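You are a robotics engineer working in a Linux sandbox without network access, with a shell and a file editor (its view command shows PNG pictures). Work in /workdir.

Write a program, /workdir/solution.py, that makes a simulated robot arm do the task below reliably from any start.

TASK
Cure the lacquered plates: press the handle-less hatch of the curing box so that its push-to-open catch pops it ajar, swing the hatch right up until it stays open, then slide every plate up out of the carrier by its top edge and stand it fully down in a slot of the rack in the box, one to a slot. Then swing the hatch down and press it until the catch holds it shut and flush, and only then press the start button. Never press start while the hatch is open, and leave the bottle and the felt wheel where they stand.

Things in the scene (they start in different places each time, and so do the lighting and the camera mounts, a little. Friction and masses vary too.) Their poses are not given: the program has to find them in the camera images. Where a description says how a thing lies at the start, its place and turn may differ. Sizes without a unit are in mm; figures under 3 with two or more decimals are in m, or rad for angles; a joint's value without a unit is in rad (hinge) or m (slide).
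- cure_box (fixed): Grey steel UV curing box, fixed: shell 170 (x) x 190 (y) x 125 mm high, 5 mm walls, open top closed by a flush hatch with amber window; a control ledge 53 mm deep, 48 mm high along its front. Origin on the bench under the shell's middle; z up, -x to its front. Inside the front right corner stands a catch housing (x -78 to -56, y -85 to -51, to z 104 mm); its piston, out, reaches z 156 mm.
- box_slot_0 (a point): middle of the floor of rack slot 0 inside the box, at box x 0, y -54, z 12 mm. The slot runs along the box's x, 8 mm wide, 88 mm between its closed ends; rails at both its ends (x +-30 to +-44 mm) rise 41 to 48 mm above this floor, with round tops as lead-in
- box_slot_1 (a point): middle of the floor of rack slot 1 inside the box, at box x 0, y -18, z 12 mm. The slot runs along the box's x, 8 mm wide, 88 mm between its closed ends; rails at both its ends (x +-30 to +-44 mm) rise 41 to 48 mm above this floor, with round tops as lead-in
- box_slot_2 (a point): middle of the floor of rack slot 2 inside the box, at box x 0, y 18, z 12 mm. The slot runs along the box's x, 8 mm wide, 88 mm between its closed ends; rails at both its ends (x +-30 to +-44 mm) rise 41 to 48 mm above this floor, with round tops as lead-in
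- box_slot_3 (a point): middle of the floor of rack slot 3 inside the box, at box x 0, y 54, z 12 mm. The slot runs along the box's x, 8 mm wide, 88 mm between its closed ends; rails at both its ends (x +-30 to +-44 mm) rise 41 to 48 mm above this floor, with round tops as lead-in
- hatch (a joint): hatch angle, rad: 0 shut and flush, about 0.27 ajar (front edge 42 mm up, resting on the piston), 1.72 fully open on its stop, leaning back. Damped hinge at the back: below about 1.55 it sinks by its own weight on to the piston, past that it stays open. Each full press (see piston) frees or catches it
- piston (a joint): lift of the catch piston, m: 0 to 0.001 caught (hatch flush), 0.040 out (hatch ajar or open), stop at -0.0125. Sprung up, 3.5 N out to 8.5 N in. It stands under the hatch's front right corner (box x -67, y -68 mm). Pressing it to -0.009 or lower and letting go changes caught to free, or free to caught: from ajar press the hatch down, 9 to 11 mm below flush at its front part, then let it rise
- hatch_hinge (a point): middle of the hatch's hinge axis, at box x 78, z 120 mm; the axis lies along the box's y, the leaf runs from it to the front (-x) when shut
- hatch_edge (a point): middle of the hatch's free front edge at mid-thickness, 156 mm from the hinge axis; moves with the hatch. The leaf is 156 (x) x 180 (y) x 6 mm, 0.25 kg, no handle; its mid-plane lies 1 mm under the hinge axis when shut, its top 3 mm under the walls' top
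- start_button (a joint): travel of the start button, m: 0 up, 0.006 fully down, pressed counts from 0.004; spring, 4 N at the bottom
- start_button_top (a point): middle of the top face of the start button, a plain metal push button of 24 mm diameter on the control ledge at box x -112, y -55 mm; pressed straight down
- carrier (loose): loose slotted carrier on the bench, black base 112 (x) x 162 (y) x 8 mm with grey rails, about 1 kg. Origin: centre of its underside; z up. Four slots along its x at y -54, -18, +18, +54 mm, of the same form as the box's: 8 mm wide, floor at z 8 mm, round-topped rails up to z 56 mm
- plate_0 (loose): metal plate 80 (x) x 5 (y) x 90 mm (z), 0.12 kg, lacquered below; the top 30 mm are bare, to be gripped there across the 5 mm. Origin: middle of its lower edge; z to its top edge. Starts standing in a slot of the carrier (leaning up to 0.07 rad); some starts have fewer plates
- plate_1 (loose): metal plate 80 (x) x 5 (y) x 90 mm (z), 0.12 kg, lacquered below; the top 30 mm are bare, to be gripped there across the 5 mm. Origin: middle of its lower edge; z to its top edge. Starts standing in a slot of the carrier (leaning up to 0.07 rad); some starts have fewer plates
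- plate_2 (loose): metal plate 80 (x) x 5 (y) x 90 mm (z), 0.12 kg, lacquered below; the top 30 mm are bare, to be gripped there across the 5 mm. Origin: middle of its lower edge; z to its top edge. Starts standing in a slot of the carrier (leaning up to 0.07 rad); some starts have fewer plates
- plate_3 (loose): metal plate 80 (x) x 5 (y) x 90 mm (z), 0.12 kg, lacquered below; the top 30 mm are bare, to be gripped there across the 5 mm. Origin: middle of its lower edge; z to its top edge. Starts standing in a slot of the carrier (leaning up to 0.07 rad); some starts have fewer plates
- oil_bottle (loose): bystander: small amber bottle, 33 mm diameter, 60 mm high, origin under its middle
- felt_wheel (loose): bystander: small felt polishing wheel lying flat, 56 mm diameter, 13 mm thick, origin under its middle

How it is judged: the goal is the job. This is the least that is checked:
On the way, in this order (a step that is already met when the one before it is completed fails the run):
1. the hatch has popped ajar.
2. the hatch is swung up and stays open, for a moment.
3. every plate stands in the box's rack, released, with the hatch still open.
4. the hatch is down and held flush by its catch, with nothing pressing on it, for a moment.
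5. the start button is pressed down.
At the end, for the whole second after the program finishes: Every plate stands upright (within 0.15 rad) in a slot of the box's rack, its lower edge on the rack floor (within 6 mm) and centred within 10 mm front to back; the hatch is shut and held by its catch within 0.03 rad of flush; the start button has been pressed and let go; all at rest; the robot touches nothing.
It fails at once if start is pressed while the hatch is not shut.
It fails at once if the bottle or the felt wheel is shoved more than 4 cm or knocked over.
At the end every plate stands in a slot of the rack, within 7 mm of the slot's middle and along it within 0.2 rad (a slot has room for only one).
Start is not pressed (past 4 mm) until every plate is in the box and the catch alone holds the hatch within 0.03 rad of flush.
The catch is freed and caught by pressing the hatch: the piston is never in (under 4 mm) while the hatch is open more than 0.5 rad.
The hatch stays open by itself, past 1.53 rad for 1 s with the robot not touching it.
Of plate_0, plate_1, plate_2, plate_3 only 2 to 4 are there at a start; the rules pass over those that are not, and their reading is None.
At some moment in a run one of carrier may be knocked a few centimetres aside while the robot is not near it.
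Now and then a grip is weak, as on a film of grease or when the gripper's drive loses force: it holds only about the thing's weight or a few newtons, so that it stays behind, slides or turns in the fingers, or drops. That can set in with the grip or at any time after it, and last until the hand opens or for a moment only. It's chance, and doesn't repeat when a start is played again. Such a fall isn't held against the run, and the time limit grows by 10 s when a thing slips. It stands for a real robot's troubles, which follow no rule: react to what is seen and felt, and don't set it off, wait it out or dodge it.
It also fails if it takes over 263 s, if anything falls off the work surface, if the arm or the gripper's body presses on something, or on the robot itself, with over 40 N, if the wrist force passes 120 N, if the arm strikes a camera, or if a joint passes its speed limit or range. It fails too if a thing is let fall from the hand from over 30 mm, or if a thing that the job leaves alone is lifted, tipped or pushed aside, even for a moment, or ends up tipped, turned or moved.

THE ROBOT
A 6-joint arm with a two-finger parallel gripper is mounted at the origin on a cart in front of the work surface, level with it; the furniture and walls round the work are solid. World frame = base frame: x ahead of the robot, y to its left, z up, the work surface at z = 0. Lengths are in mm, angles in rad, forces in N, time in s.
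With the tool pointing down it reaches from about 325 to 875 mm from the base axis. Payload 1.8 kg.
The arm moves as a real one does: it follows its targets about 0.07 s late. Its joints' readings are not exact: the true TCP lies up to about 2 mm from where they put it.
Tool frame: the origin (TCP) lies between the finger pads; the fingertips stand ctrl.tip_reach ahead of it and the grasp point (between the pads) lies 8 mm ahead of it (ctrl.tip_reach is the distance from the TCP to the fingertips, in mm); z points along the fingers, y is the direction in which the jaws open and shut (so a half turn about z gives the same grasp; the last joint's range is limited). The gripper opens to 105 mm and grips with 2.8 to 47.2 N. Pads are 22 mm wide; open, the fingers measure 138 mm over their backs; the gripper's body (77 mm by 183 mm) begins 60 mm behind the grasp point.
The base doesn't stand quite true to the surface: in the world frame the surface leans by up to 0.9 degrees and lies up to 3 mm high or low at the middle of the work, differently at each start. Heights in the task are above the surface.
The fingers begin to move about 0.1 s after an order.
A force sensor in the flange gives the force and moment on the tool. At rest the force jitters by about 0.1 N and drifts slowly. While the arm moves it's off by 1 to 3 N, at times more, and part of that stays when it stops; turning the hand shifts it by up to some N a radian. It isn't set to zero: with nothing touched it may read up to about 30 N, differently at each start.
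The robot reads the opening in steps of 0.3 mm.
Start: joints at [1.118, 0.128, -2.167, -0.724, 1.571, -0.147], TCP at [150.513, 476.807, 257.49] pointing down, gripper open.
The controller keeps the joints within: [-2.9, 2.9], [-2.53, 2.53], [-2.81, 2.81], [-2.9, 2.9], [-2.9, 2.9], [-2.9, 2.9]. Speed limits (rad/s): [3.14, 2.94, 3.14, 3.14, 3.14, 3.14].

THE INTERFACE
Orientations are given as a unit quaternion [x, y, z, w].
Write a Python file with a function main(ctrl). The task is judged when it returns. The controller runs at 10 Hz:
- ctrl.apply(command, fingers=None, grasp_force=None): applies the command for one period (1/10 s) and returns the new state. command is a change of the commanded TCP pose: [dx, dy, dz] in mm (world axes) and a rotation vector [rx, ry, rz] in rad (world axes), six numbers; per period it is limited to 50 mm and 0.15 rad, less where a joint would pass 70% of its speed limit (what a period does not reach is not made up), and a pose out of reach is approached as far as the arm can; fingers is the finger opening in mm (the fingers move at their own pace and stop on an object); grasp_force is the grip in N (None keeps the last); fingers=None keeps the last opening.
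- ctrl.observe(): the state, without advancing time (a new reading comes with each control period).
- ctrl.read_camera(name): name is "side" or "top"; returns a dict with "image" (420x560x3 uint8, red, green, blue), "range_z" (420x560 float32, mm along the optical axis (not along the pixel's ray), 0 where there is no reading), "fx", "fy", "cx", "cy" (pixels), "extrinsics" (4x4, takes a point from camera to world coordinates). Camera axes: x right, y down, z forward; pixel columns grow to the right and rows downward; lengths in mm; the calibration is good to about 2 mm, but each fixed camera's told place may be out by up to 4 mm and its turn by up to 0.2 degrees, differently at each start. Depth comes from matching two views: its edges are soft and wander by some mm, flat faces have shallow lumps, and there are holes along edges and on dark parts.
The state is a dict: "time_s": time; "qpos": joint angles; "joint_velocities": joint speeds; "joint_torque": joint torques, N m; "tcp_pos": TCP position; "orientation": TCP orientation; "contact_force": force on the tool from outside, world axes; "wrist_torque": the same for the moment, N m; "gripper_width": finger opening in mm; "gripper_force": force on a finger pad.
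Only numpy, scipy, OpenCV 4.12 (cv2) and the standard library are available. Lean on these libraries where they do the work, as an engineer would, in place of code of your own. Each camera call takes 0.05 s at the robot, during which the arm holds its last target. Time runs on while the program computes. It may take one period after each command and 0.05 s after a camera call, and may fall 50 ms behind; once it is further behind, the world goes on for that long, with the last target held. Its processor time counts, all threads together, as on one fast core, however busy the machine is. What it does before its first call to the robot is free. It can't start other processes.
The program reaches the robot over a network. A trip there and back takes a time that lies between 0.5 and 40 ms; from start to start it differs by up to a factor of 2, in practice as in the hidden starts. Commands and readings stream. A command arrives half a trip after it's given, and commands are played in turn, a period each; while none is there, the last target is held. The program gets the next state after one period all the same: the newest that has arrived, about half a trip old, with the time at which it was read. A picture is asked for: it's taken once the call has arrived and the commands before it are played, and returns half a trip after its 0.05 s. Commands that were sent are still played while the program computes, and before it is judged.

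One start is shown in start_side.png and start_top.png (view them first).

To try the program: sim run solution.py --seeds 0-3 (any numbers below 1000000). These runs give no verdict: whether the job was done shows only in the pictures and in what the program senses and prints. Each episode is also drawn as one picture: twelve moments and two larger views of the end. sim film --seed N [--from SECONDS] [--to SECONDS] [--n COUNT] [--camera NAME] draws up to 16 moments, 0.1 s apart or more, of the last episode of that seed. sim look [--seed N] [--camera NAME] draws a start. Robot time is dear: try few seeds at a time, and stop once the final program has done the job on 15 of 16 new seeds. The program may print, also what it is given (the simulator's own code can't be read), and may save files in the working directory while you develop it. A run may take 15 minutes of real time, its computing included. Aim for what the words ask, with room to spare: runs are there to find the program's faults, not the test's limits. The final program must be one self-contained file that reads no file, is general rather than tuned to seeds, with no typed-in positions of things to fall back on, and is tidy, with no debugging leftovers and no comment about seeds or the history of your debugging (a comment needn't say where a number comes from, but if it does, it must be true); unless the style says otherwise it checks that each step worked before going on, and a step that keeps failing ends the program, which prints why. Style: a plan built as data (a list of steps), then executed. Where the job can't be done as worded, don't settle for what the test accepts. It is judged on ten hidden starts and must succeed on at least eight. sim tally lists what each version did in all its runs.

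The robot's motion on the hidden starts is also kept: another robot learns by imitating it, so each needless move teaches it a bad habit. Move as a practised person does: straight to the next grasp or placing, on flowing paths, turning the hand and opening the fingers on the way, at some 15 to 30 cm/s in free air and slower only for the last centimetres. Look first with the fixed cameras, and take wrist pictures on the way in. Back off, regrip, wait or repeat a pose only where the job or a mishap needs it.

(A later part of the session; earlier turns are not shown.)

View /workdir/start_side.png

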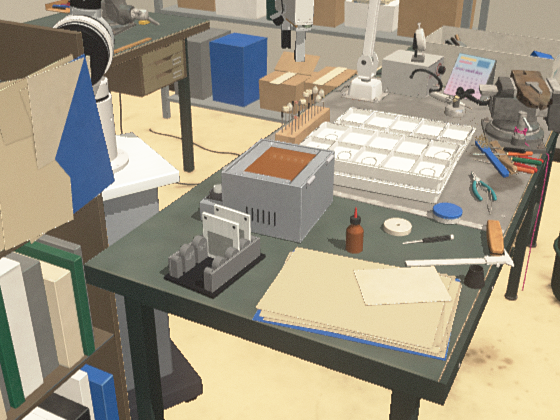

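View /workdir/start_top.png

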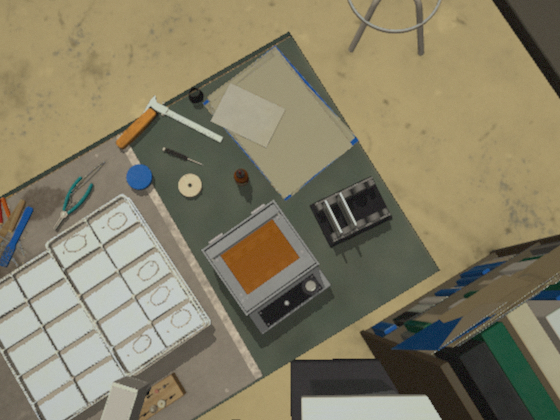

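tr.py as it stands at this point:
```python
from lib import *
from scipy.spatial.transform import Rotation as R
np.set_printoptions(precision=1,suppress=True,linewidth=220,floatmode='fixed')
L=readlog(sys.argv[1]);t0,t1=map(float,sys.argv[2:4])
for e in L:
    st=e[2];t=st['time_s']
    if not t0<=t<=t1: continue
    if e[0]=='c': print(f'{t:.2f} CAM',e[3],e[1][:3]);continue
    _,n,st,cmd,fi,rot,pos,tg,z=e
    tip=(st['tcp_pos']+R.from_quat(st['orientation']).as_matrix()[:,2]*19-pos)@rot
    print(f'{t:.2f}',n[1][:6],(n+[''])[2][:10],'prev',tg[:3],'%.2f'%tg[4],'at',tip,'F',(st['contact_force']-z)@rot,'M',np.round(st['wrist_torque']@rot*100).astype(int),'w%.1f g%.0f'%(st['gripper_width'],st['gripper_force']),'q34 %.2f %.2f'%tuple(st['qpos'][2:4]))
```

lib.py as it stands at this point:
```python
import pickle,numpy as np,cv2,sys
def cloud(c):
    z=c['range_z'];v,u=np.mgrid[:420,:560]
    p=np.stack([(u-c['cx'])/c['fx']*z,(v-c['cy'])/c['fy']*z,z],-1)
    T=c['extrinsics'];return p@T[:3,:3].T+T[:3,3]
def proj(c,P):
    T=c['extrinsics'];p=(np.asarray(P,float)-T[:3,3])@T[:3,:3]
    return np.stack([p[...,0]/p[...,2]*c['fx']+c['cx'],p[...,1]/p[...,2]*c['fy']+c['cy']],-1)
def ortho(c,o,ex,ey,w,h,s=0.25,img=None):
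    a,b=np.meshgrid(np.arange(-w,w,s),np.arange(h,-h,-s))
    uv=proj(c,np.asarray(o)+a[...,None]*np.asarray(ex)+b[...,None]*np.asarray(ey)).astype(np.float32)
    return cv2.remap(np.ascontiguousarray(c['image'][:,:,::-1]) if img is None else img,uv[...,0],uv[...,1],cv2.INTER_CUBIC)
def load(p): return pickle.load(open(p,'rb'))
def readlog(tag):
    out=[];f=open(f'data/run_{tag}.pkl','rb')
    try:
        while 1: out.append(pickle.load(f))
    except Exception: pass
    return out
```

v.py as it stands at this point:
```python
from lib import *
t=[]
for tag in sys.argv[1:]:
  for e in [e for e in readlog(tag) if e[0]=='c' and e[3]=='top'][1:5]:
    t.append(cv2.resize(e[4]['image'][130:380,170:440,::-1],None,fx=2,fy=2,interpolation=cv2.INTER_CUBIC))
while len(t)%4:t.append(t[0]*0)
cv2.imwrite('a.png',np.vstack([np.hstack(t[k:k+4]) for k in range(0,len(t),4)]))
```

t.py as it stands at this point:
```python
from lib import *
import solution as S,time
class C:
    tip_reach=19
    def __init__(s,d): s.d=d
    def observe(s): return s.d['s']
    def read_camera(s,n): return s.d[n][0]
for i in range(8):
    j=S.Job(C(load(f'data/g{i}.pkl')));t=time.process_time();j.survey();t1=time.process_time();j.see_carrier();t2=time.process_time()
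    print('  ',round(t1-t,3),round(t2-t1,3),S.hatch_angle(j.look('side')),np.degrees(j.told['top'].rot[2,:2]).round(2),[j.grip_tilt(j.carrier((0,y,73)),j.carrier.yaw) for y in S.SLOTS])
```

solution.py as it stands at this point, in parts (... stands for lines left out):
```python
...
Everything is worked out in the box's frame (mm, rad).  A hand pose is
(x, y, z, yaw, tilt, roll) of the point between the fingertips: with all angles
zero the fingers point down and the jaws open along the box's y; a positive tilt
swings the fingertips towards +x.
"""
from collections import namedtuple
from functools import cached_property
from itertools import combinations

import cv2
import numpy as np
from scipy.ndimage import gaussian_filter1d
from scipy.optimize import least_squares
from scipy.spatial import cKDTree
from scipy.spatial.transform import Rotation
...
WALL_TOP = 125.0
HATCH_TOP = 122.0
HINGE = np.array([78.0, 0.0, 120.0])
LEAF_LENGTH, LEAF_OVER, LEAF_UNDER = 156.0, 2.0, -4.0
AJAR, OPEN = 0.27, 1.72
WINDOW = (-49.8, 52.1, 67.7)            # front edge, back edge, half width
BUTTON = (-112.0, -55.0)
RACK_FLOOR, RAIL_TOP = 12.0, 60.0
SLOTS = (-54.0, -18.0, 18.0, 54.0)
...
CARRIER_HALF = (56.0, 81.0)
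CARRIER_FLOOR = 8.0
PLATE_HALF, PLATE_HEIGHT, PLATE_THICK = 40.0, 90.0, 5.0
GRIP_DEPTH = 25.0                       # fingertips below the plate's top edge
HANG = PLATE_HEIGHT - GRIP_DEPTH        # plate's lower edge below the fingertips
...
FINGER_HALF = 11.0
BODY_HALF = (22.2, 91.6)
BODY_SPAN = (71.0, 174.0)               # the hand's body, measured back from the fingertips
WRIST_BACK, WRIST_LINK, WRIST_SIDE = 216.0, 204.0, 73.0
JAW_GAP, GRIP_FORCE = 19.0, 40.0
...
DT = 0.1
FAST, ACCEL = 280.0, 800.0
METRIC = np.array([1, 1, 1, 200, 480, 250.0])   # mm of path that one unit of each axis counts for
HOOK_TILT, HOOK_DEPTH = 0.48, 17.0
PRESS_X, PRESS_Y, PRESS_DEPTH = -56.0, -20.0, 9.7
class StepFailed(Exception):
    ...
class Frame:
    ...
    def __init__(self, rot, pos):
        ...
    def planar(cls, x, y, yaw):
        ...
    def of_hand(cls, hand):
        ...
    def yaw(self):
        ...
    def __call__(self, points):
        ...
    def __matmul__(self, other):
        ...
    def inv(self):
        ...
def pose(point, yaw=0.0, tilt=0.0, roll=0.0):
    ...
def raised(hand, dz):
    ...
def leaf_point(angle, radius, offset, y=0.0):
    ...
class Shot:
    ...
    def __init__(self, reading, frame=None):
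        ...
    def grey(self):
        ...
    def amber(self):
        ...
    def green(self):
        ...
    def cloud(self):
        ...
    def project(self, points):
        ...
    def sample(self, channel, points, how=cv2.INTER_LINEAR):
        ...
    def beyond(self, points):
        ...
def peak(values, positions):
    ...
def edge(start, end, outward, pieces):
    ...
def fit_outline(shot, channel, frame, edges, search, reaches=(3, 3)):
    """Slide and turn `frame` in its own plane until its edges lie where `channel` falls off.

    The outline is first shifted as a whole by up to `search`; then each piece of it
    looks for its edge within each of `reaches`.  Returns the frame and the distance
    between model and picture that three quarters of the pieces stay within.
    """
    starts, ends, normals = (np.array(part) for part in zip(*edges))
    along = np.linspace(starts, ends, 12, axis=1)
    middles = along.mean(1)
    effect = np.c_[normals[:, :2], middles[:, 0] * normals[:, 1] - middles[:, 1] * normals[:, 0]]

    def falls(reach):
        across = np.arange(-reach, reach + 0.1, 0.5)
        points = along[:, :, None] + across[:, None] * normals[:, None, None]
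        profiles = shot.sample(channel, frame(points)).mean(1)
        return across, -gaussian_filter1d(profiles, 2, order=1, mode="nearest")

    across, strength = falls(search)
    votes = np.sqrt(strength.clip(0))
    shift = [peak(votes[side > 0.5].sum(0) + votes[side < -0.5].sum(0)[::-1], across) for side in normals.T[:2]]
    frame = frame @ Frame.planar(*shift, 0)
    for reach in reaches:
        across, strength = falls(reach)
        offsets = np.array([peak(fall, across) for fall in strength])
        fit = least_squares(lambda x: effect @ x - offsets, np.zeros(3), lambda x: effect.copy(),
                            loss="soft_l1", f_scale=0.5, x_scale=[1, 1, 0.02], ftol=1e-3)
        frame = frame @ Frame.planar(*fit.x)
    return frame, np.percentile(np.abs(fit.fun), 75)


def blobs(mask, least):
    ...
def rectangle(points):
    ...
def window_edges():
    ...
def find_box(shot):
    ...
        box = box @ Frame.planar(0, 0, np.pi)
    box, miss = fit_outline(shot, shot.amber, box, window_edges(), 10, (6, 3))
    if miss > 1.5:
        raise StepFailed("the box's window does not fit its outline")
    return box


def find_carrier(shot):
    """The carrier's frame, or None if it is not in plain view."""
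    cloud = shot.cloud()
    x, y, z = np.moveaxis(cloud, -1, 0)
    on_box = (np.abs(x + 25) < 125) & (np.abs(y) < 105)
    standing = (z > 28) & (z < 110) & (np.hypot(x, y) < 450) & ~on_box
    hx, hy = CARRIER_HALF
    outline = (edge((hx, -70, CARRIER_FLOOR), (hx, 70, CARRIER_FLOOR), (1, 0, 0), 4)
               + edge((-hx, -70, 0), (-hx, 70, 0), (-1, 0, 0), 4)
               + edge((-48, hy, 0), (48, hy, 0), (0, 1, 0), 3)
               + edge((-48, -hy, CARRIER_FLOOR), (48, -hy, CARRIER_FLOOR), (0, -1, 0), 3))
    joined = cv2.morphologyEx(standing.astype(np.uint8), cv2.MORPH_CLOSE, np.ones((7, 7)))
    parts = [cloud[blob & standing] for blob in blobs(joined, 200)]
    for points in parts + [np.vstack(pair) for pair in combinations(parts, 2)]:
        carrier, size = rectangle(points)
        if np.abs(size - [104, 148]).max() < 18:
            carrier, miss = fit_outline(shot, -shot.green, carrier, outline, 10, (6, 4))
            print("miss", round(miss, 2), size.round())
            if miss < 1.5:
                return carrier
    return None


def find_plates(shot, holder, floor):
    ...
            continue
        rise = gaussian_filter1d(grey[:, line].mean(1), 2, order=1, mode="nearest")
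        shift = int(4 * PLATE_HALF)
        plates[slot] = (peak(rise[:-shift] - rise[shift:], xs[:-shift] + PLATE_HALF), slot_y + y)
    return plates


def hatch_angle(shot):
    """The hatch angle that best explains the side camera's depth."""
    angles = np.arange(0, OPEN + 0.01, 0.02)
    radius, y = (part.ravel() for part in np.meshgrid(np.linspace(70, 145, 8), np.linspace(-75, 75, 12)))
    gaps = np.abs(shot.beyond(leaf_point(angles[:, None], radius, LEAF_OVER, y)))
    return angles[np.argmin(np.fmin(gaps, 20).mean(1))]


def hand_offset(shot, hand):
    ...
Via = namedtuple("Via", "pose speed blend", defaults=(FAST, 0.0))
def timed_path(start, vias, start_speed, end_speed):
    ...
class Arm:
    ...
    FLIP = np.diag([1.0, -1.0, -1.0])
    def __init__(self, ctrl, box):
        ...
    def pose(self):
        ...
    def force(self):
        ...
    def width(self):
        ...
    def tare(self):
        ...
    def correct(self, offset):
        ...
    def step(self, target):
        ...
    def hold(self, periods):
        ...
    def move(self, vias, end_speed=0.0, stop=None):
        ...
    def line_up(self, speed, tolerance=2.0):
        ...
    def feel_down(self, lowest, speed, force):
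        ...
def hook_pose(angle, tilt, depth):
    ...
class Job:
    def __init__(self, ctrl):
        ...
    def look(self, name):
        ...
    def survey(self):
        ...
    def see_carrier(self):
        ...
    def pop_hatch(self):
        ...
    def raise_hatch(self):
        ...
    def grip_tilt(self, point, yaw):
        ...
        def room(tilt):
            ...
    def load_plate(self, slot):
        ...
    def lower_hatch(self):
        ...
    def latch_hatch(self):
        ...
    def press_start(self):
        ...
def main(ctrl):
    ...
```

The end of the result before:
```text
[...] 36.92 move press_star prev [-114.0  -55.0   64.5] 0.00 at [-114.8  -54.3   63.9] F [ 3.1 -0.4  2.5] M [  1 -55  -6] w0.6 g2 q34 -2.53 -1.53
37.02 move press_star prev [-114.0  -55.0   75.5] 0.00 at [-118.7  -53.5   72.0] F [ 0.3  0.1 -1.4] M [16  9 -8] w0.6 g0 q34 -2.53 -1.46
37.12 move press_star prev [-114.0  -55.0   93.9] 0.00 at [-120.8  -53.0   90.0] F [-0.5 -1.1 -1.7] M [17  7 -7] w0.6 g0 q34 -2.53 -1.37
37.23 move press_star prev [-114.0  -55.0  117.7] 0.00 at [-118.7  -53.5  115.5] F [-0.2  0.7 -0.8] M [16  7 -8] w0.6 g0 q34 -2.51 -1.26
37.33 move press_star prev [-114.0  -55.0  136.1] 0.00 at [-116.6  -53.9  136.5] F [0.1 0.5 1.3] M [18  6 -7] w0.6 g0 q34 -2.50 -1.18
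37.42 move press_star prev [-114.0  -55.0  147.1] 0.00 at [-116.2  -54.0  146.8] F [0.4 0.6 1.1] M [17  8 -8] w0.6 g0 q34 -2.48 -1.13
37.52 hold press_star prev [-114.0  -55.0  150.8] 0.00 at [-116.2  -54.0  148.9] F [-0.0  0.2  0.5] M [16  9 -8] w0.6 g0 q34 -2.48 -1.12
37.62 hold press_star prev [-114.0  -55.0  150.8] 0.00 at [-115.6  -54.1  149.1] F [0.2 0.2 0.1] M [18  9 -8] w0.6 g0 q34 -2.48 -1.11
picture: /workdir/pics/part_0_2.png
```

```bash
cd /workdir; python3 tr.py 354952 4 15.4 | cut -c1-150;  python3 tr.py 354952 20.8 25 | cut -c1-150
```

View /workdir/pics/part_0_2.png

```text
4.05 move pop_hatch prev [-53.5 -20.5 128.1] 0.01 at [-53.6 -20.1 128.3] F [-0.9 -2.3  1.4] M [ 6 22 -3] w0.6 g1 q34 -2.37 -1.21
4.15 move pop_hatch prev [-54.6 -20.4 135.4] 0.03 at [-54.6 -19.2 136.8] F [-0.3 -0.5  0.7] M [  7 -22  -3] w0.6 g0 q34 -2.38 -1.22
4.25 move pop_hatch prev [-56.6 -20.3 147.2] 0.06 at [-57.6 -18.9 148.9] F [-0.2 -0.9 -0.2] M [11  1 -3] w0.6 g0 q34 -2.41 -1.25
4.35 move pop_hatch prev [-59.2 -20.2 162.9] 0.10 at [-59.9 -18.9 165.2] F [-1.3 -0.5 -0.1] M [11  3 -4] w0.6 g0 q34 -2.44 -1.29
4.45 move pop_hatch prev [-62.1 -20.0 176.0] 0.15 at [-61.4 -18.8 179.9] F [-0.3 -0.1  1.3] M [11  4 -4] w0.6 g0 q34 -2.47 -1.36
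4.55 move pop_hatch prev [-66.1 -20.0 178.5] 0.20 at [-64.3 -18.9 186.8] F [-0.6 -0.6  0.9] M [10  9 -3] w0.6 g0 q34 -2.52 -1.48
4.65 move pop_hatch prev [-70.9 -20.0 176.7] 0.25 at [-69.2 -18.9 185.4] F [-0.9 -1.4  1.3] M [10 13 -3] w0.6 g0 q34 -2.58 -1.65
4.75 move pop_hatch prev [-75.6 -20.0 175.0] 0.31 at [-74.3 -18.9 182.0] F [-0.5 -1.0  0.6] M [10 18 -3] w0.6 g0 q34 -2.63 -1.82
4.85 move pop_hatch prev [-80.3 -20.0 173.3] 0.37 at [-79.0 -18.9 179.7] F [-0.5 -0.5  0.1] M [10 22 -3] w0.6 g0 q34 -2.67 -2.01
4.95 move pop_hatch prev [-84.7 -20.0 171.7] 0.42 at [-83.8 -19.0 176.2] F [-1.2 -0.8 -0.1] M [ 9 26 -4] w0.6 g0 q34 -2.71 -2.19
5.05 move pop_hatch prev [-87.9 -20.0 170.5] 0.46 at [-87.3 -19.1 172.1] F [-1.8 -0.6  0.4] M [ 9 28 -4] w0.6 g0 q34 -2.73 -2.32
5.15 move pop_hatch prev [-89.6 -20.0 166.2] 0.48 at [-88.8 -19.1 166.8] F [-2.0 -1.2  0.5] M [ 9 28 -5] w0.6 g0 q34 -2.74 -2.40
5.22 CAM side ['look', 'pop_hatch']
5.32 move raise_hatc prev [-89.9 -20.0 159.8] 0.48 at [-90.0 -19.0 158.7] F [-1.0 -0.7  0.5] M [ 9 25 -4] w0.6 g0 q34 -2.74 -2.45
5.42 move raise_hatc prev [-86.5 -20.0 153.8] 0.48 at [-86.6 -19.5 156.3] F [-2.1  0.2  1.4] M [ 9 25 -4] w0.6 g0 q34 -2.73 -2.46
5.52 move raise_hatc prev [-81.6 -20.0 145.1] 0.48 at [-82.7 -20.2 147.5] F [-55.8   1.2  21.8] M [ 42 718  18] w0.6 g29 q34 -2.71 -2.48
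5.62 move raise_hatc prev [-77.2 -20.0 137.7] 0.48 at [-84.7 -20.3 137.6] F [-70.8   1.3  16.9] M [  48 1031   27] w0.6 g36 q34 -2.71 -2.48
5.72 move raise_hatc prev [-74.0 -20.0 141.7] 0.48 at [-85.2 -20.3 135.1] F [-73.6   1.9  12.9] M [  65 1135   44] w0.6 g37 q34 -2.71 -2.44
5.82 move raise_hatc prev [-71.2 -20.0 151.2] 0.48 at [-83.6 -20.3 143.4] F [-83.9   4.7  14.7] M [ 108 1284   69] w0.6 g42 q34 -2.70 -2.38
5.92 move raise_hatc prev [-68.0 -20.0 160.7] 0.48 at [-80.6 -20.4 154.8] F [-94.0   8.3  24.3] M [ 179 1356  107] w0.6 g47 q34 -2.70 -2.31
6.02 move raise_hatc prev [-64.2 -20.0 171.0] 0.47 at [-77.3 -20.4 164.6] F [-101.8    6.6   33.4] M [ 156 1418   77] w0.6 g50 q34 -2.69 -2.22
6.12 move raise_hatc prev [-60.3 -20.0 179.9] 0.45 at [-65.3 -21.8 178.3] F [-10.0   1.2   3.8] M [ 47 136  19] w0.6 g4 q34 -2.65 -2.10
6.22 move raise_hatc prev [-56.3 -20.0 188.4] 0.43 at [-57.5 -22.7 189.0] F [-4.1  0.7  0.4] M [39 64 15] w0.6 g1 q34 -2.62 -1.97
6.32 move raise_hatc prev [-51.6 -20.0 196.7] 0.40 at [-52.5 -23.0 197.2] F [-2.8  0.5 -0.6] M [29 45  7] w0.6 g1 q34 -2.58 -1.83
6.42 move raise_hatc prev [-45.7 -20.0 205.0] 0.37 at [-46.3 -23.1 205.4] F [-4.6  0.7  0.3] M [38 58 10] w0.6 g1 q34 -2.54 -1.68
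6.52 move raise_hatc prev [-38.1 -20.0 213.5] 0.33 at [-38.3 -23.2 214.1] F [-4.5 -0.4  1.3] M [29 57  5] w0.6 g1 q34 -2.48 -1.54
6.62 move raise_hatc prev [-29.4 -20.0 221.5] 0.29 at [-29.2 -23.4 222.7] F [-4.8 -1.1  0.8] M [26 48  3] w0.6 g1 q34 -2.42 -1.40
6.72 move raise_hatc prev [-20.1 -20.0 228.8] 0.25 at [-19.6 -23.6 229.9] F [-2.4 -0.3  0.3] M [18 43  1] w0.6 g1 q34 -2.36 -1.27
6.82 move raise_hatc prev [-10.2 -20.0 235.3] 0.22 at [ -9.5 -23.8 235.9] F [-1.7 -0.7  2.1] M [14 36 -1] w0.6 g1 q34 -2.29 -1.15
6.92 move raise_hatc prev [  0.2 -20.0 241.0] 0.18 at [  1.0 -23.9 241.1] F [-3.1 -0.8  1.9] M [16 29 -2] w0.6 g1 q34 -2.22 -1.04
7.02 move raise_hatc prev [ 11.0 -20.0 245.8] 0.14 at [ 11.9 -24.1 248.4] F [-1.5 -1.0 -0.4] M [10 19 -3] w0.6 g0 q34 -2.15 -0.93
7.12 move raise_hatc prev [ 22.1 -20.0 249.9] 0.10 at [ 23.4 -24.2 254.3] F [-0.7 -0.9  0.5] M [12 14 -4] w0.6 g0 q34 -2.07 -0.84
7.22 move raise_hatc prev [ 33.4 -20.0 253.3] 0.06 at [ 34.9 -24.2 257.6] F [-1.8 -0.2  0.9] M [21 12 -2] w0.6 g0 q34 -2.00 -0.74
7.32 move raise_hatc prev [ 45.2 -20.0 256.1] 0.02 at [ 47.9 -24.4 260.5] F [-3.5 -0.4 -0.1] M [11  9 -5] w0.6 g0 q34 -1.92 -0.66
7.42 move raise_hatc prev [ 61.1 -20.0 257.7] 0.00 at [ 63.2 -24.6 261.9] F [-1.2 -1.4  1.2] M [10 -1 -5] w0.6 g0 q34 -1.85 -0.61
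7.52 move raise_hatc prev [ 72.9 -20.0 257.8] 0.00 at [ 73.2 -24.8 259.8] F [-0.1 -1.2  0.5] M [ 9 -9 -5] w0.6 g0 q34 -1.82 -0.59
7.58 CAM side ['look', 'raise_hatch']
7.65 CAM top ['look', 'see_carrier', 'raise_hatch']
7.75 move load_plate prev [ 76.9 -20.0 257.7] 0.00 at [ 76.6 -22.0 258.6] F [-1.2 -0.9  0.2] M [11 -3 -5] w0.6 g0 q34 -1.80 -0.58
7.85 move load_plate prev [ 73.5 -21.9 257.4] 0.00 at [ 73.6 -21.9 256.9] F [-0.8 -1.5  1.0] M [  9 -13  -4] w9.5 g0 q34 -1.81 -0.58
7.95 move load_plate prev [ 63.7 -27.4 256.2] -0.00 at [ 61.3 -24.2 253.1] F [-1.0  0.2  0.4] M [16 -6 -5] w17.9 g0 q34 -1.85 -0.60
8.05 move load_plate prev [ 48.5 -38.6 253.5] -0.00 at [ 46.5 -36.0 251.3] F [-0.4  0.8  1.7] M [15 -4 -4] w19.0 g0 q34 -1.90 -0.62
8.15 move load_plate prev [ 33.0 -58.2 247.7] -0.01 at [ 32.8 -56.1 247.4] F [-1.6 -1.1  1.6] M [12  3 -3] w19.0 g0 q34 -1.95 -0.64
8.25 move load_plate prev [ 24.5 -82.1 239.5] -0.02 at [ 25.2 -80.6 241.4] F [-0.9  0.0  0.6] M [10 -1 -5] w19.0 g0 q34 -1.97 -0.66
8.35 move load_plate prev [  19.5 -106.7  230.8] -0.03 at [  21.0 -105.7  235.5] F [-0.7  0.1  1.2] M [ 9 -5 -3] w19.0 g0 q34 -1.98 -0.67
8.45 move load_plate prev [  14.6 -131.4  222.0] -0.04 at [  16.4 -130.6  226.6] F [-0.5 -2.2  0.3] M [ 8 -4 -4] w19.0 g0 q34 -1.99 -0.68
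8.55 move load_plate prev [   9.7 -156.0  213.2] -0.05 at [  11.7 -155.4  217.4] F [ 0.2 -0.3  0.2] M [ 9 -8 -4] w19.0 g0 q34 -1.99 -0.69
8.65 move load_plate prev [   4.7 -180.7  204.5] -0.06 at [   6.7 -180.1  208.1] F [-0.7 -1.0  0.9] M [ 8 -8 -3] w19.0 g0 q34 -1.99 -0.70
8.75 move load_plate prev [  -0.2 -205.3  195.7] -0.07 at [   0.0 -204.0  197.3] F [ 0.2 -0.9 -0.2] M [ 7 -9 -3] w19.0 g0 q34 -1.99 -0.71
8.85 move load_plate prev [  -5.1 -229.9  186.9] -0.08 at [  -7.0 -227.4  186.2] F [-2.0 -0.2  0.9] M [ 8 -9 -4] w19.0 g0 q34 -1.99 -0.71
8.95 move load_plate prev [ -10.0 -254.4  178.2] -0.09 at [ -11.3 -250.8  177.5] F [-2.2 -0.6  0.4] M [  2 -10  -4] w19.0 g0 q34 -1.98 -0.72
9.05 move load_plate prev [ -13.8 -273.2  169.4] -0.10 at [ -13.9 -268.7  168.3] F [-1.4 -1.9  2.1] M [ -1 -10  -4] w19.0 g0 q34 -1.97 -0.74
9.15 move load_plate prev [ -15.6 -282.1  154.6] -0.10 at [ -12.6 -278.4  155.7] F [-1.2 -2.4  0.8] M [ 3 -9 -3] w19.0 g0 q34 -1.97 -0.78
9.25 move load_plate prev [ -15.8 -283.2  135.2] -0.10 at [ -11.1 -280.5  138.6] F [-0.4 -0.5  0.4] M [  6 -12  -4] w19.0 g0 q34 -1.98 -0.83
9.35 move load_plate prev [ -15.8 -283.2  122.5] -0.10 at [ -12.4 -280.0  124.1] F [-0.5 -0.7  1.0] M [  6 -11  -4] w19.0 g0 q34 -1.99 -0.86
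9.45 move load_plate prev [ -15.8 -283.2  115.7] -0.10 at [ -12.4 -280.1  117.2] F [-1.0 -0.8  1.2] M [  8 -12  -3] w19.0 g0 q34 -1.99 -0.88
9.55 move load_plate prev [ -15.8 -283.2  109.3] -0.10 at [ -12.7 -281.1  111.7] F [-0.8 -0.8  0.9] M [  7 -10  -5] w19.0 g0 q34 -2.00 -0.90
9.65 hold line_up prev [ -15.8 -283.2  103.0] -0.10 at [ -14.3 -281.8  105.0] F [-0.8 -1.7  0.8] M [  7 -11  -4] w19.0 g0 q34 -2.00 -0.92
9.75 move load_plate prev [ -15.8 -283.2  103.0] -0.10 at [ -14.7 -282.5  102.9] F [-0.3  0.7  0.6] M [  6 -10  -5] w19.0 g0 q34 -2.00 -0.93
9.85 move load_plate prev [ -15.8 -283.2   96.4] -0.10 at [ -14.1 -283.3   98.4] F [-0.2  0.9  0.5] M [  8 -11  -4] w19.0 g0 q34 -2.01 -0.94
9.95 move load_plate prev [ -15.8 -283.2   89.8] -0.10 at [ -15.0 -282.9   89.8] F [-0.6  0.7  0.1] M [  8 -10  -4] w19.0 g0 q34 -2.01 -0.96
10.05 move load_plate prev [ -15.8 -283.2   83.1] -0.10 at [ -15.5 -282.8   81.9] F [-0.2  0.9  0.8] M [  8 -11  -4] w19.0 g0 q34 -2.01 -0.98
10.15 move load_plate prev [ -15.8 -283.2   76.5] -0.10 at [ -15.8 -282.7   75.4] F [-0.6  0.9 -0.3] M [  8 -11  -3] w19.0 g0 q34 -2.02 -1.00
10.25 hold load_plate prev [ -15.8 -283.2   73.0] -0.10 at [ -16.1 -282.6   72.2] F [-0.7  0.4 -0.2] M [  7 -12  -3] w19.0 g0 q34 -2.02 -1.00
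10.35 hold load_plate prev [ -15.8 -283.2   73.0] -0.10 at [ -16.0 -282.6   72.2] F [0.2 0.4 0.3] M [  8 -11  -3] w19.0 g0 q34 -2.02 -1.01
10.45 hold load_plate prev [ -15.8 -283.2   73.0] -0.10 at [ -16.0 -282.7   72.2] F [0.3 0.5 0.3] M [  7 -11  -5] w10.0 g0 q34 -2.02 -1.01
10.55 hold load_plate prev [ -15.8 -283.2   73.0] -0.10 at [ -16.0 -282.6   72.2] F [0.3 0.4 0.2] M [  5 -12  -4] w4.7 g40 q34 -2.02 -1.01
10.62 CAM top ['look', 'load_plate']
10.68 CAM side ['look', 'load_plate']
10.78 move load_plate prev [ -15.8 -283.2   73.0] -0.10 at [ -15.9 -282.7   72.5] F [-0.1  0.6 -1.7] M [ 10 -12  -3] w4.7 g40 q34 -2.02 -1.01
10.88 move load_plate prev [ -15.8 -283.2   76.7] -0.10 at [ -15.5 -282.8   76.6] F [-0.4  0.3 -1.6] M [  9 -15  -4] w4.7 g40 q34 -2.02 -1.00
10.98 move load_plate prev [ -15.8 -283.2   82.6] -0.10 at [ -16.7 -282.0   83.3] F [ 0.7  0.5 -1.9] M [  8 -14  -5] w4.7 g40 q34 -2.02 -0.98
11.08 move load_plate prev [ -15.8 -283.2   92.2] -0.10 at [ -18.5 -280.8   93.0] F [-0.2  0.6 -1.7] M [  5 -11  -2] w4.7 g40 q34 -2.02 -0.94
11.18 move load_plate prev [ -15.8 -283.2  106.1] -0.10 at [ -18.5 -280.6  107.3] F [-0.0 -0.5 -1.7] M [-14 -11   1] w4.7 g40 q34 -2.01 -0.91
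11.28 move load_plate prev [ -15.8 -283.2  120.0] -0.10 at [ -18.1 -280.5  122.4] F [-0.4  1.4 -1.2] M [  9 -15  -4] w4.7 g40 q34 -2.00 -0.86
11.38 move load_plate prev [ -15.8 -283.2  136.4] -0.10 at [ -18.6 -280.0  139.0] F [-0.4 -0.6 -3.0] M [  7 -14  -4] w4.7 g40 q34 -1.99 -0.81
11.48 move load_plate prev [ -15.8 -283.2  160.5] -0.10 at [ -18.5 -279.6  162.6] F [ 0.2  0.9 -1.9] M [  8 -15  -4] w4.7 g40 q34 -1.97 -0.74
11.58 move load_plate prev [ -15.7 -281.5  186.6] -0.10 at [ -18.2 -279.3  189.3] F [ 0.8 -0.9 -1.5] M [  2 -13  -3] w4.7 g40 q34 -1.94 -0.67
11.68 move load_plate prev [ -15.3 -271.8  203.3] -0.10 at [ -18.5 -272.2  206.9] F [-1.2 -0.6 -1.6] M [ 1 -4 -4] w4.7 g40 q34 -1.94 -0.63
11.78 move load_plate prev [ -14.4 -253.0  211.3] -0.10 at [ -14.2 -254.7  217.0] F [ 0.7 -1.2  1.6] M [ -2 -20  -3] w4.7 g40 q34 -1.94 -0.61
11.88 move load_plate prev [ -13.1 -226.1  212.0] -0.10 at [ -12.9 -227.2  216.7] F [ 0.2 -1.0 -0.7] M [  9 -14  -4] w4.7 g40 q34 -1.96 -0.61
11.98 move load_plate prev [ -11.8 -198.4  212.0] -0.10 at [ -12.8 -198.3  214.5] F [ 0.0  0.9 -0.2] M [  8 -13  -4] w4.7 g40 q34 -1.98 -0.61
12.08 move load_plate prev [ -10.5 -170.7  212.0] -0.10 at [ -11.8 -170.2  213.8] F [ 1.0  1.0 -1.5] M [  9 -12  -4] w4.7 g40 q34 -2.00 -0.61
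12.18 move load_plate prev [  -9.2 -143.0  212.0] -0.10 at [ -10.0 -142.6  214.1] F [ 1.6 -0.3 -0.9] M [  7 -11  -4] w4.7 g40 q34 -2.01 -0.62
12.28 move load_plate prev [  -7.9 -115.4  212.0] -0.10 at [  -8.4 -115.0  214.1] F [ 0.0 -0.6 -0.4] M [  8 -14  -4] w4.7 g40 q34 -2.02 -0.62
12.38 move load_plate prev [ -6.6 -87.7 212.0] -0.10 at [ -6.8 -87.3 214.1] F [ 0.4  0.5 -0.7] M [  9 -12  -5] w4.7 g40 q34 -2.03 -0.62
12.48 move load_plate prev [ -5.3 -60.0 212.0] -0.10 at [ -5.4 -59.7 214.0] F [ 0.5 -1.7 -1.1] M [  9 -13  -4] w4.7 g40 q34 -2.03 -0.62
12.58 move load_plate prev [ -4.0 -32.3 212.0] -0.10 at [ -5.2 -31.9 213.7] F [ 0.6 -0.9 -1.7] M [ 10 -15  -4] w4.7 g40 q34 -2.03 -0.62
12.68 move load_plate prev [ -2.7  -4.6 212.0] -0.10 at [ -5.4  -4.4 214.3] F [ 0.2  0.1 -0.1] M [10 -8 -3] w4.7 g40 q34 -2.02 -0.62
12.78 move load_plate prev [ -1.5  22.3 212.0] -0.10 at [ -3.5  21.1 215.4] F [2.2 1.2 0.0] M [ 17 -14  -5] w4.7 g40 q34 -2.01 -0.62
12.88 move load_plate prev [ -0.6  41.9 208.0] -0.10 at [ -2.7  39.4 210.2] F [ 0.5  1.8 -0.5] M [19 -5 -4] w4.7 g40 q34 -2.01 -0.63
12.98 move load_plate prev [ -0.1  51.9 195.6] -0.10 at [  2.0  48.7 201.1] F [ 1.0  0.0 -0.1] M [ 18 -16  -5] w4.7 g40 q34 -2.01 -0.67
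13.08 move load_plate prev [ -0.0  54.0 184.0] -0.10 at [  1.8  50.4 188.7] F [ 0.8  0.6 -1.7] M [  9 -12  -5] w4.7 g40 q34 -2.02 -0.70
13.15 CAM side ['look', 'load_plate']
13.25 move load_plate prev [  0.0  54.0 180.0] -0.10 at [  1.5  51.7 182.3] F [ 0.8  0.8 -0.1] M [  8 -12  -4] w4.7 g40 q34 -2.03 -0.72
13.35 move load_plate prev [  0.0  54.0 176.4] -0.10 at [  2.4  52.8 179.4] F [ 0.8  0.3 -0.4] M [  9 -11  -4] w4.7 g40 q34 -2.03 -0.74
13.45 move load_plate prev [  0.0  54.0 165.9] -0.10 at [  2.2  53.5 167.9] F [ 0.2  0.6 -0.1] M [ 8 -9 -5] w4.7 g40 q34 -2.05 -0.77
13.55 move load_plate prev [  0.0  54.0 151.1] -0.10 at [  1.1  53.5 152.1] F [ 0.6  0.8 -1.6] M [  9 -10  -3] w4.7 g40 q34 -2.06 -0.81
13.65 move load_plate prev [  0.0  54.0 142.2] -0.10 at [  0.3  53.4 141.4] F [ 0.9  0.0 -0.8] M [  7 -11  -4] w4.7 g40 q34 -2.07 -0.84
13.75 move load_plate prev [  0.0  54.0 136.1] -0.10 at [  0.8  53.7 136.0] F [ 0.7  0.1 -1.0] M [  9 -11  -4] w4.7 g40 q34 -2.07 -0.86
13.85 move load_plate prev [  0.0  54.0 130.0] -0.10 at [  1.3  54.1 130.8] F [-0.1 -0.4  0.4] M [  8 -12  -4] w4.7 g40 q34 -2.08 -0.88
13.95 move load_plate prev [  0.0  54.0 122.7] -0.10 at [  1.1  54.3 123.2] F [-0.0  0.6  0.6] M [  8 -12  -4] w4.7 g40 q34 -2.08 -0.91
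14.05 move load_plate prev [  0.0  54.0 115.2] -0.10 at [  0.7  54.3 114.7] F [0.3 0.3 0.5] M [  9 -11  -3] w4.7 g40 q34 -2.09 -0.93
14.15 move load_plate prev [  0.0  54.0 107.7] -0.10 at [  0.5  54.3 106.6] F [ 0.5 -0.1  0.6] M [  8 -11  -3] w4.7 g40 q34 -2.09 -0.95
14.25 move load_plate prev [  0.0  54.0 100.2] -0.10 at [ 0.4 54.3 99.0] F [-0.0  0.3  0.3] M [  8 -12  -4] w4.7 g40 q34 -2.10 -0.98
14.35 move load_plate prev [ 0.0 54.0 92.7] -0.10 at [ 0.5 54.3 91.7] F [-0.3 -0.0  0.1] M [  9 -12  -5] w4.7 g40 q34 -2.10 -1.00
14.45 move load_plate prev [ 0.0 54.0 85.2] -0.10 at [ 0.3 54.3 84.3] F [-0.0  0.2  0.1] M [  9 -11  -4] w4.7 g40 q34 -2.10 -1.02
14.55 feel_d load_plate prev [ 0.0 54.0 80.0] -0.10 at [-0.3 54.2 79.1] F [-0.4  0.6 -0.6] M [  8 -12  -4] w4.7 g40 q34 -2.11 -1.03
14.65 feel_d load_plate prev [ 0.0 54.0 78.8] -0.10 at [ 0.0 54.3 78.3] F [0.1 0.4 0.4] M [  9 -11  -4] w4.7 g40 q34 -2.11 -1.04
14.75 feel_d load_plate prev [ 0.0 54.0 77.6] -0.10 at [ 0.9 54.3 78.9] F [0.2 0.1 0.4] M [  9 -12  -3] w4.7 g40 q34 -2.11 -1.04
14.85 feel_d load_plate prev [ 0.0 54.0 76.4] -0.10 at [ 1.1 54.4 78.1] F [-0.2  0.3 -0.1] M [  9 -12  -4] w4.7 g40 q34 -2.11 -1.04
14.95 feel_d load_plate prev [ 0.0 54.0 75.2] -0.10 at [ 1.1 54.3 76.5] F [-0.3  0.3  0.2] M [  9 -10  -4] w4.7 g40 q34 -2.11 -1.05
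15.05 feel_d load_plate prev [ 0.0 54.0 74.0] -0.10 at [ 0.8 54.3 75.0] F [-2.4  0.3 10.6] M [ 5 85 -3] w4.7 g40 q34 -2.11 -1.05
15.15 load_p  prev [ 0.0 54.0 72.8] -0.10 at [ 1.4 54.5 75.0] F [-2.7  0.4 13.3] M [  2 105  -4] w4.7 g40 q34 -2.11 -1.06
15.25 hold load_plate prev [ 0.0 54.0 75.0] -0.10 at [ 1.2 54.4 74.8] F [-0.4  0.7  1.0] M [ 9 -7 -4] w13.7 g0 q34 -2.11 -1.06
15.32 CAM top ['look', 'see_carrier', 'load_plate']
20.82 move latch_hatc prev [-114.1  -55.0   83.8] 0.00 at [-114.0  -52.4   82.7] F [-1.0  1.3 -1.0] M [ 8 -2 -4] w0.6 g0 q34 -2.57 -1.52
20.88 CAM side ['look', 'latch_hatch']
```

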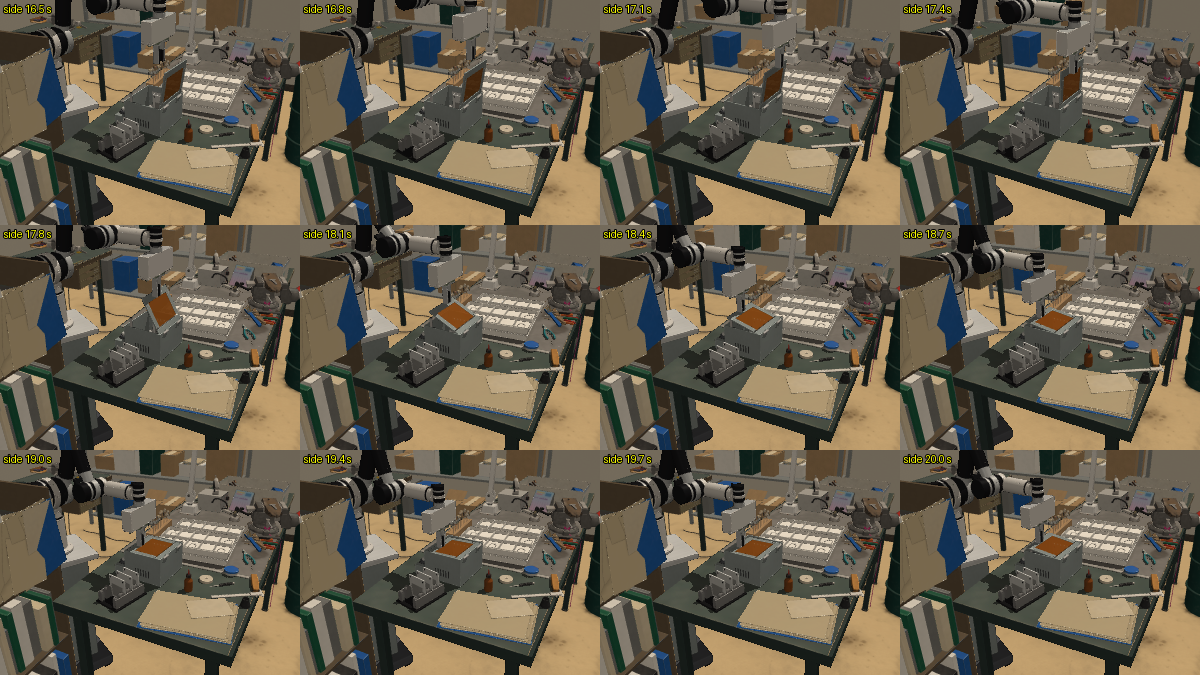

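```bash
cd /workdir; cat > v.py <<'E'
from lib import *
import solution as S
t=[]
for tag in sys.argv[1:]:
    L=[e for e in readlog(tag) if e[0]=='c']
    box=S.find_box(S.Shot(L[0][4]));side=S.Shot(L[1][4]);sb,_=S.fit_outline(side,side.amber,box,S.window_edges(),28,(6,4))
    e=[e for e in L if e[3]=='side' and 'pop_hatch' in e[1]][0]
    sh=S.Shot(e[4],sb);h=S.Frame.of_hand(e[5][2]);c=sh.project(np.array([-60,-40,160.])).astype(int)-[40,40]
    im=cv2.resize(sh.image[c[1]:c[1]+80,c[0]:c[0]+80,::-1],None,fx=9,fy=9,interpolation=cv2.INTER_CUBIC)
    def pl(P,col): cv2.polylines(im,[((sh.project(np.array(P,float))-c+.5)*9-.5).astype(np.int32)],False,col,1)
    pl(h([(-11,-14,60),(-11,-14,0),(11,-14,0),(11,-14,60)]),(0,0,255));pl(h([(11,-14,0),(11,14,0),(11,14,60)]),(0,0,255))
    pl([S.leaf_point(.27,*a) for a in[(60,-4,-90),(156,-4,-90),(156,2,-90),(60,2,-90)]],(0,255,0));pl([S.leaf_point(.27,*a) for a in[(156,2,-90),(156,2,90)]],(0,255,0))
    pl([(-85,-95,60),(-85,-95,125),(0,-95,125)],(255,0,0))
    t.append(im)
cv2.imwrite('a.png',np.vstack([np.hstack(t[:3]),np.hstack((t+t)[3:6])]))
E
python3 v.py 354952 388248 353126 391520 372298
```

View /workdir/a.png

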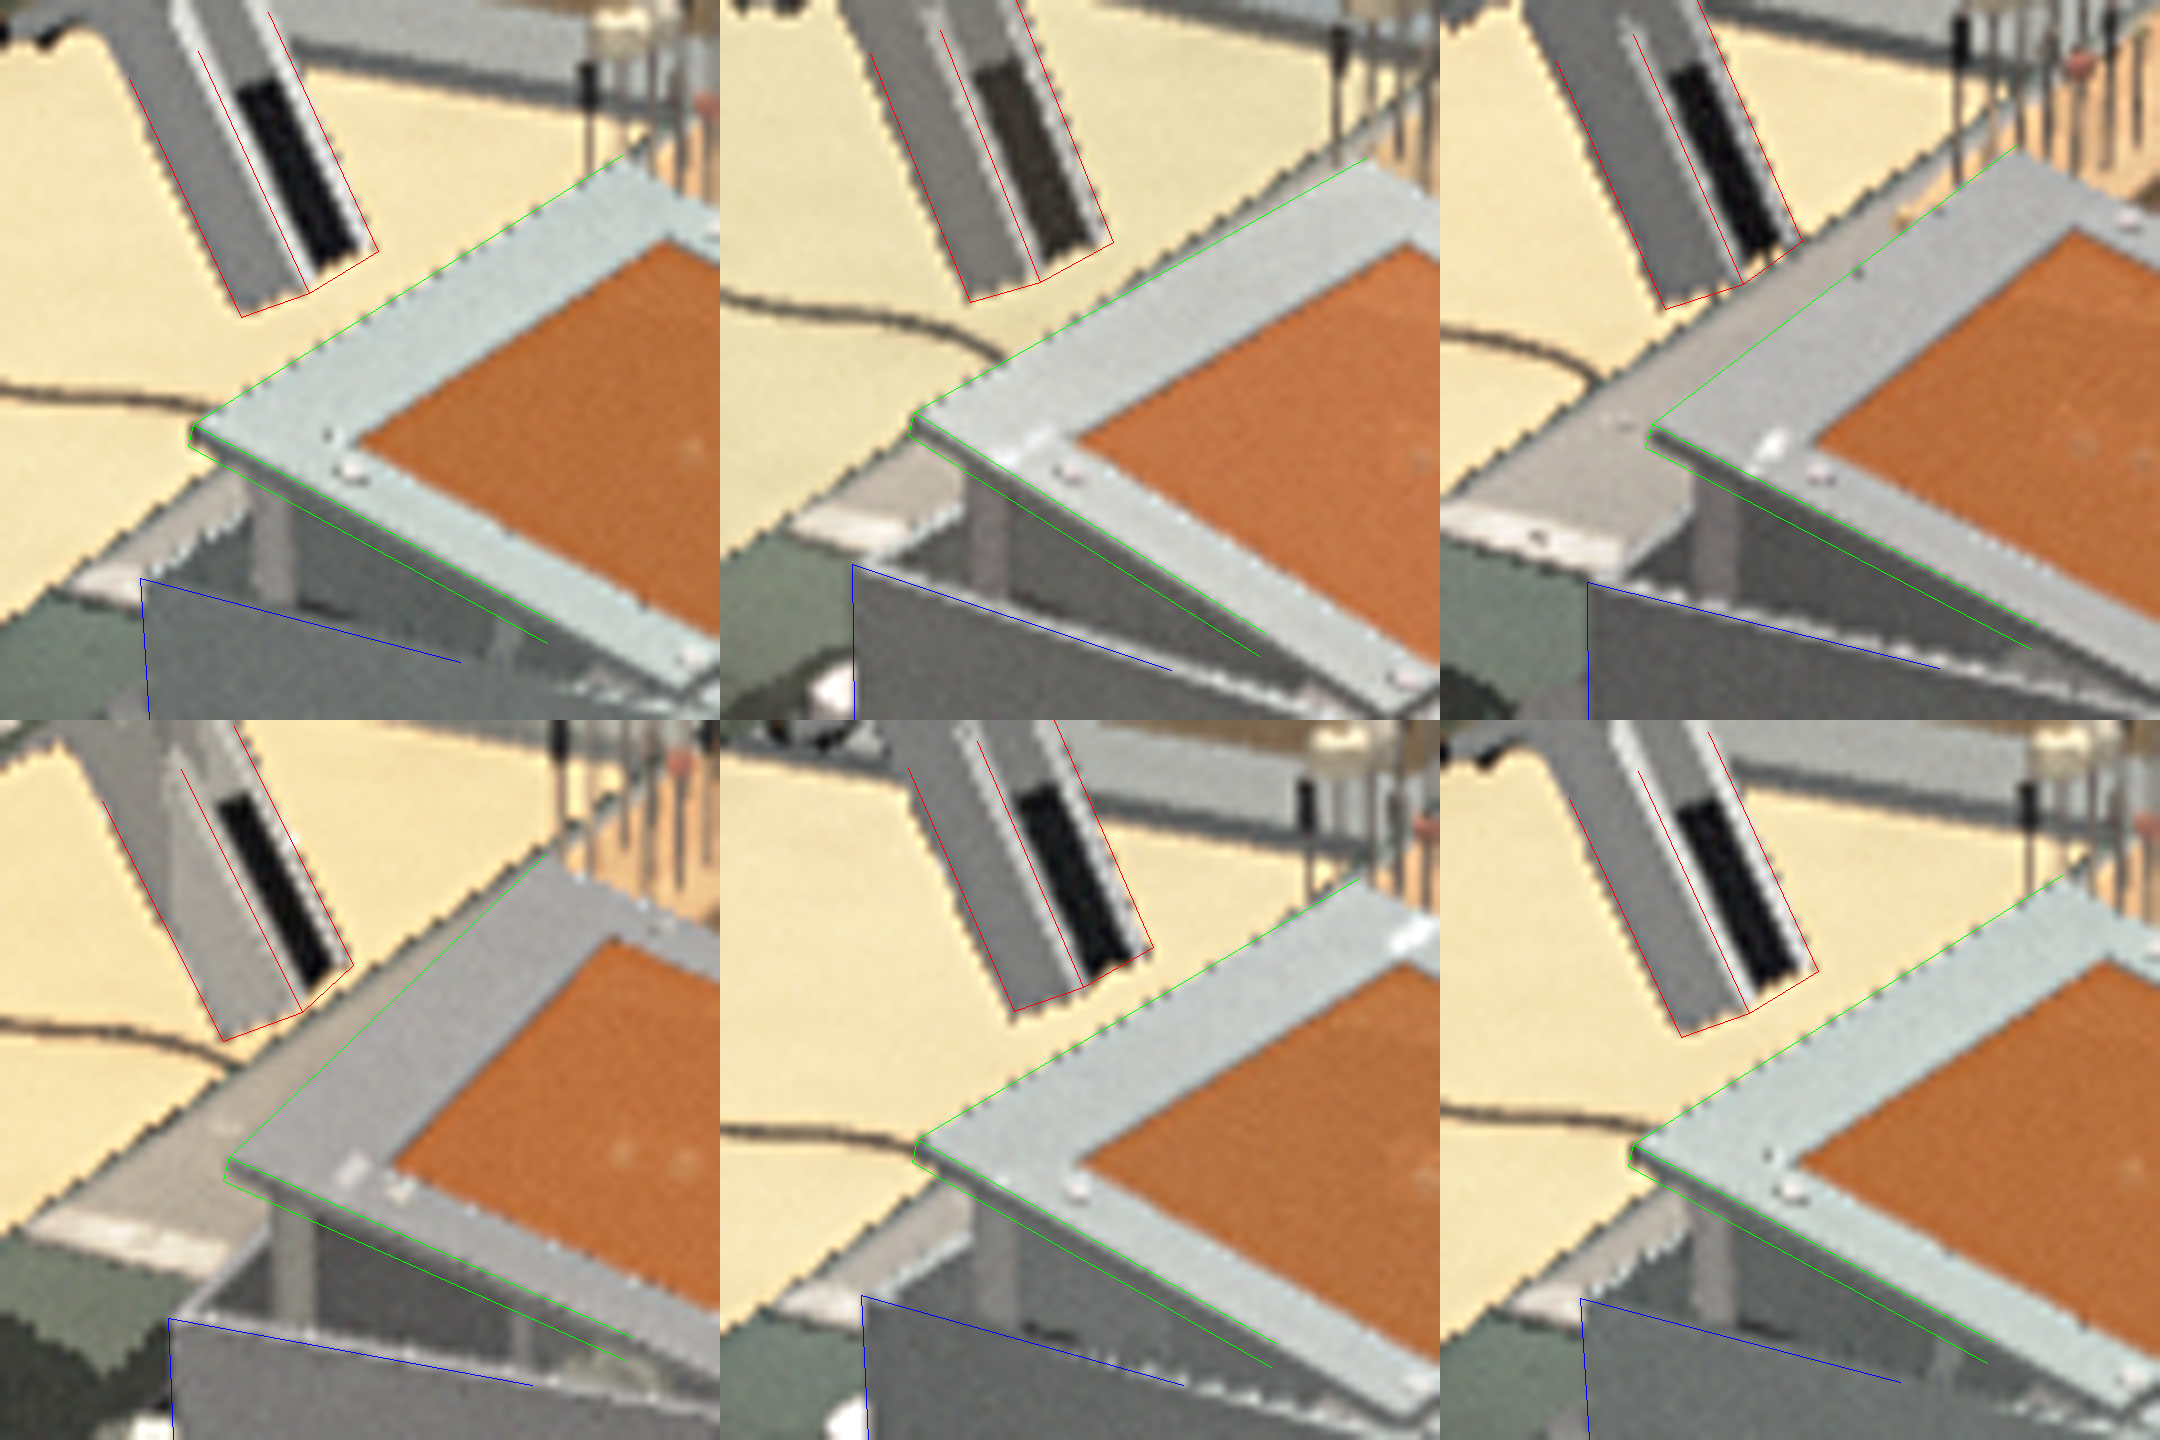

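```bash
cd /workdir; python3 - <<'E'
s=open('solution.py').read()
def rep(a,b,new):
    global s
    i=s.index(a);j=s.index(b,i) if b else len(s);s=s[:i]+new+s[j:]
rep("def find_carrier","def hatch_angle",'''def lattice(xs, ys, zs):
    """Points of a plane lattice: rows follow the first coordinate given as an array, columns the second."""
    axes = [np.asarray(axis, float) for axis in (xs, ys, zs)]
    first = next(k for k, axis in enumerate(axes) if axis.ndim)
    axes[first] = axes[first][:, None]
    return np.stack(np.broadcast_arrays(*axes), -1)


def find_carrier(shot, near=None):
    """The carrier's frame, or None if it is not in plain view; `near` is where it was last seen."""
    cell = 4.0
    centre, span, yaws = (np.zeros(3), 480, np.arange(-np.pi / 2, np.pi / 2, 0.1)) if near is None else \\
        (near.pos, 220, near.yaw + np.arange(-0.6, 0.61, 0.075))
    xs, ys = (middle + np.arange(-span, span + 1, cell) for middle in centre[:2])
    points = lattice(xs, ys, 50)
    height = 50 - shot.beyond(points)
    standing = ((height > 30) & (height < 105)).astype(np.float32) - 0.3 * (height > 105)
    standing[(np.abs(points[..., 0] + 25) < 120) & (np.abs(points[..., 1]) < 103)] = 0
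    best = []
    for yaw in yaws:
        x, y, _ = np.abs(Frame.planar(0, 0, -yaw)(lattice(*[np.arange(-104, 105, cell)] * 2, 0))).transpose(2, 0, 1)
        rails = (x > 31) & (x < 49) & (y < 73)
        surround = (x < 68) & (y < 92) & ((x > 54) | (y > 78))
        between = (x < 22) & (y < 78)
        pattern = rails / rails.sum() - surround / surround.sum() - 0.3 * between / between.sum()
        scores = cv2.matchTemplate(standing, pattern.astype(np.float32), cv2.TM_CCORR)
        _, score, _, (col, row) = cv2.minMaxLoc(scores)
        best.append((score, xs[row] + 104, ys[col] + 104, yaw))
    hx, hy = CARRIER_HALF
    outline = (edge((hx, -70, CARRIER_FLOOR), (hx, 70, CARRIER_FLOOR), (1, 0, 0), 4)
               + edge((-hx, -70, 0), (-hx, 70, 0), (-1, 0, 0), 4)
               + edge((-48, hy, 0), (48, hy, 0), (0, 1, 0), 3)
               + edge((-48, -hy, CARRIER_FLOOR), (48, -hy, CARRIER_FLOOR), (0, -1, 0), 3))
    score, *place = max(best)
    carrier, miss = fit_outline(shot, -shot.green, Frame.planar(*place), outline, 12, (7, 4))
    print("miss", round(score, 2), round(miss, 2), np.round(place, 2))
    return carrier if score > 0.25 and miss < 2.0 else None


def find_plates(shot, holder, floor):
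    """{slot: (x, y) of the middle of its plate's top edge} for a carrier or rack seen from above."""
    top = floor + PLATE_HEIGHT
    xs, ys = np.arange(-52, 52.1, 0.5), np.arange(-9, 9.1, 0.5)
    middle = np.abs(xs) < 20
    plates = {}
    for slot, slot_y in enumerate(SLOTS):
        points = holder(lattice(xs, ys + slot_y, top))
        grey = shot.sample(shot.grey, points)
        profile = gaussian_filter1d(np.median(grey[middle], axis=0), 3, mode="nearest")
        y = peak(profile, ys)
        line = np.abs(ys - y) < 1.6
        gap = np.nanmedian(shot.beyond(points[middle][:, line]))
        print("   ridge", slot, round(profile.max() / profile.min(), 1), round(gap))
        if not -20 < gap < 60:
            continue
        rise = gaussian_filter1d(grey[:, line].mean(1), 2, order=1, mode="nearest")
        shift = int(4 * PLATE_HALF)
        plates[slot] = (peak(rise[:-shift] - rise[shift:], xs[:-shift] + PLATE_HALF), slot_y + y)
    return plates


''')
s=s.replace("from itertools import combinations\n","")
s=s.replace("    return frame, np.percentile","    global FUN; FUN = fit.fun\n    return frame, np.percentile")
open('solution.py','w').write(s)
E
cat > t.py <<'E'
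from lib import *
import solution as S,time,glob
F=[]
def one(r,box,near):
    sh=S.Shot(r,box);t=time.process_time();c=S.find_carrier(sh,near);t=time.process_time()-t
    if c is None: print('NONE');return near
    F.append(S.FUN);p=S.find_plates(sh,c,8);print('=>',c.pos[:2].round(1),round(c.yaw,3),{k:(round(float(v[0]),1),round(float(v[1]-S.SLOTS[k]),1)) for k,v in p.items()},round(t,3));return c
for i in (5,6,7):
    r=load(f'data/g{i}.pkl')['top'][0];one(r,S.find_box(S.Shot(r)),None)
for f in sorted(glob.glob('data/run_*')):
    L=[e for e in readlog(f[9:-4]) if e[0]=='c' and e[3]=='top'];box=S.find_box(S.Shot(L[0][4]));c=None;print(f)
    for e in L:
        if 'see_carrier' in e[1] or 'survey' in e[1]: c=one(e[4],box,c)
print(np.mean(F,0).round(1),np.std(F,0).round(1))
E
OMP_NUM_THREADS=1 python3 t.py | awk '/ridge/{printf "%s/%s  ",$3,$4;next}/^miss/{printf "%s ",$0;next}1'
```

```text
Traceback (most recent call last):
  File "/workdir/t.py", line 9, in <module>
    r=load(f'data/g{i}.pkl')['top'][0];one(r,S.find_box(S.Shot(r)),None)
                                       ~~~^^^^^^^^^^^^^^^^^^^^^^^^^^^^^^
  File "/workdir/t.py", line 5, in one
    sh=S.Shot(r,box);t=time.process_time();c=S.find_carrier(sh,near);t=time.process_time()-t
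                                             ~~~~~~~~~~~~~~^^^^^^^^^
  File "/workdir/solution.py", line 275, in find_carrier
    scores = cv2.matchTemplate(standing, pattern.astype(np.float32), cv2.TM_CCORR)
cv2.error: OpenCV(4.12.0) /io/opencv/modules/imgproc/src/templmatch.cpp:1168: error: (-215:Assertion failed) (depth == CV_8U || depth == CV_32F) && type == _templ.type() && _img.dims() <= 2 in function 'matchTemplate'
```

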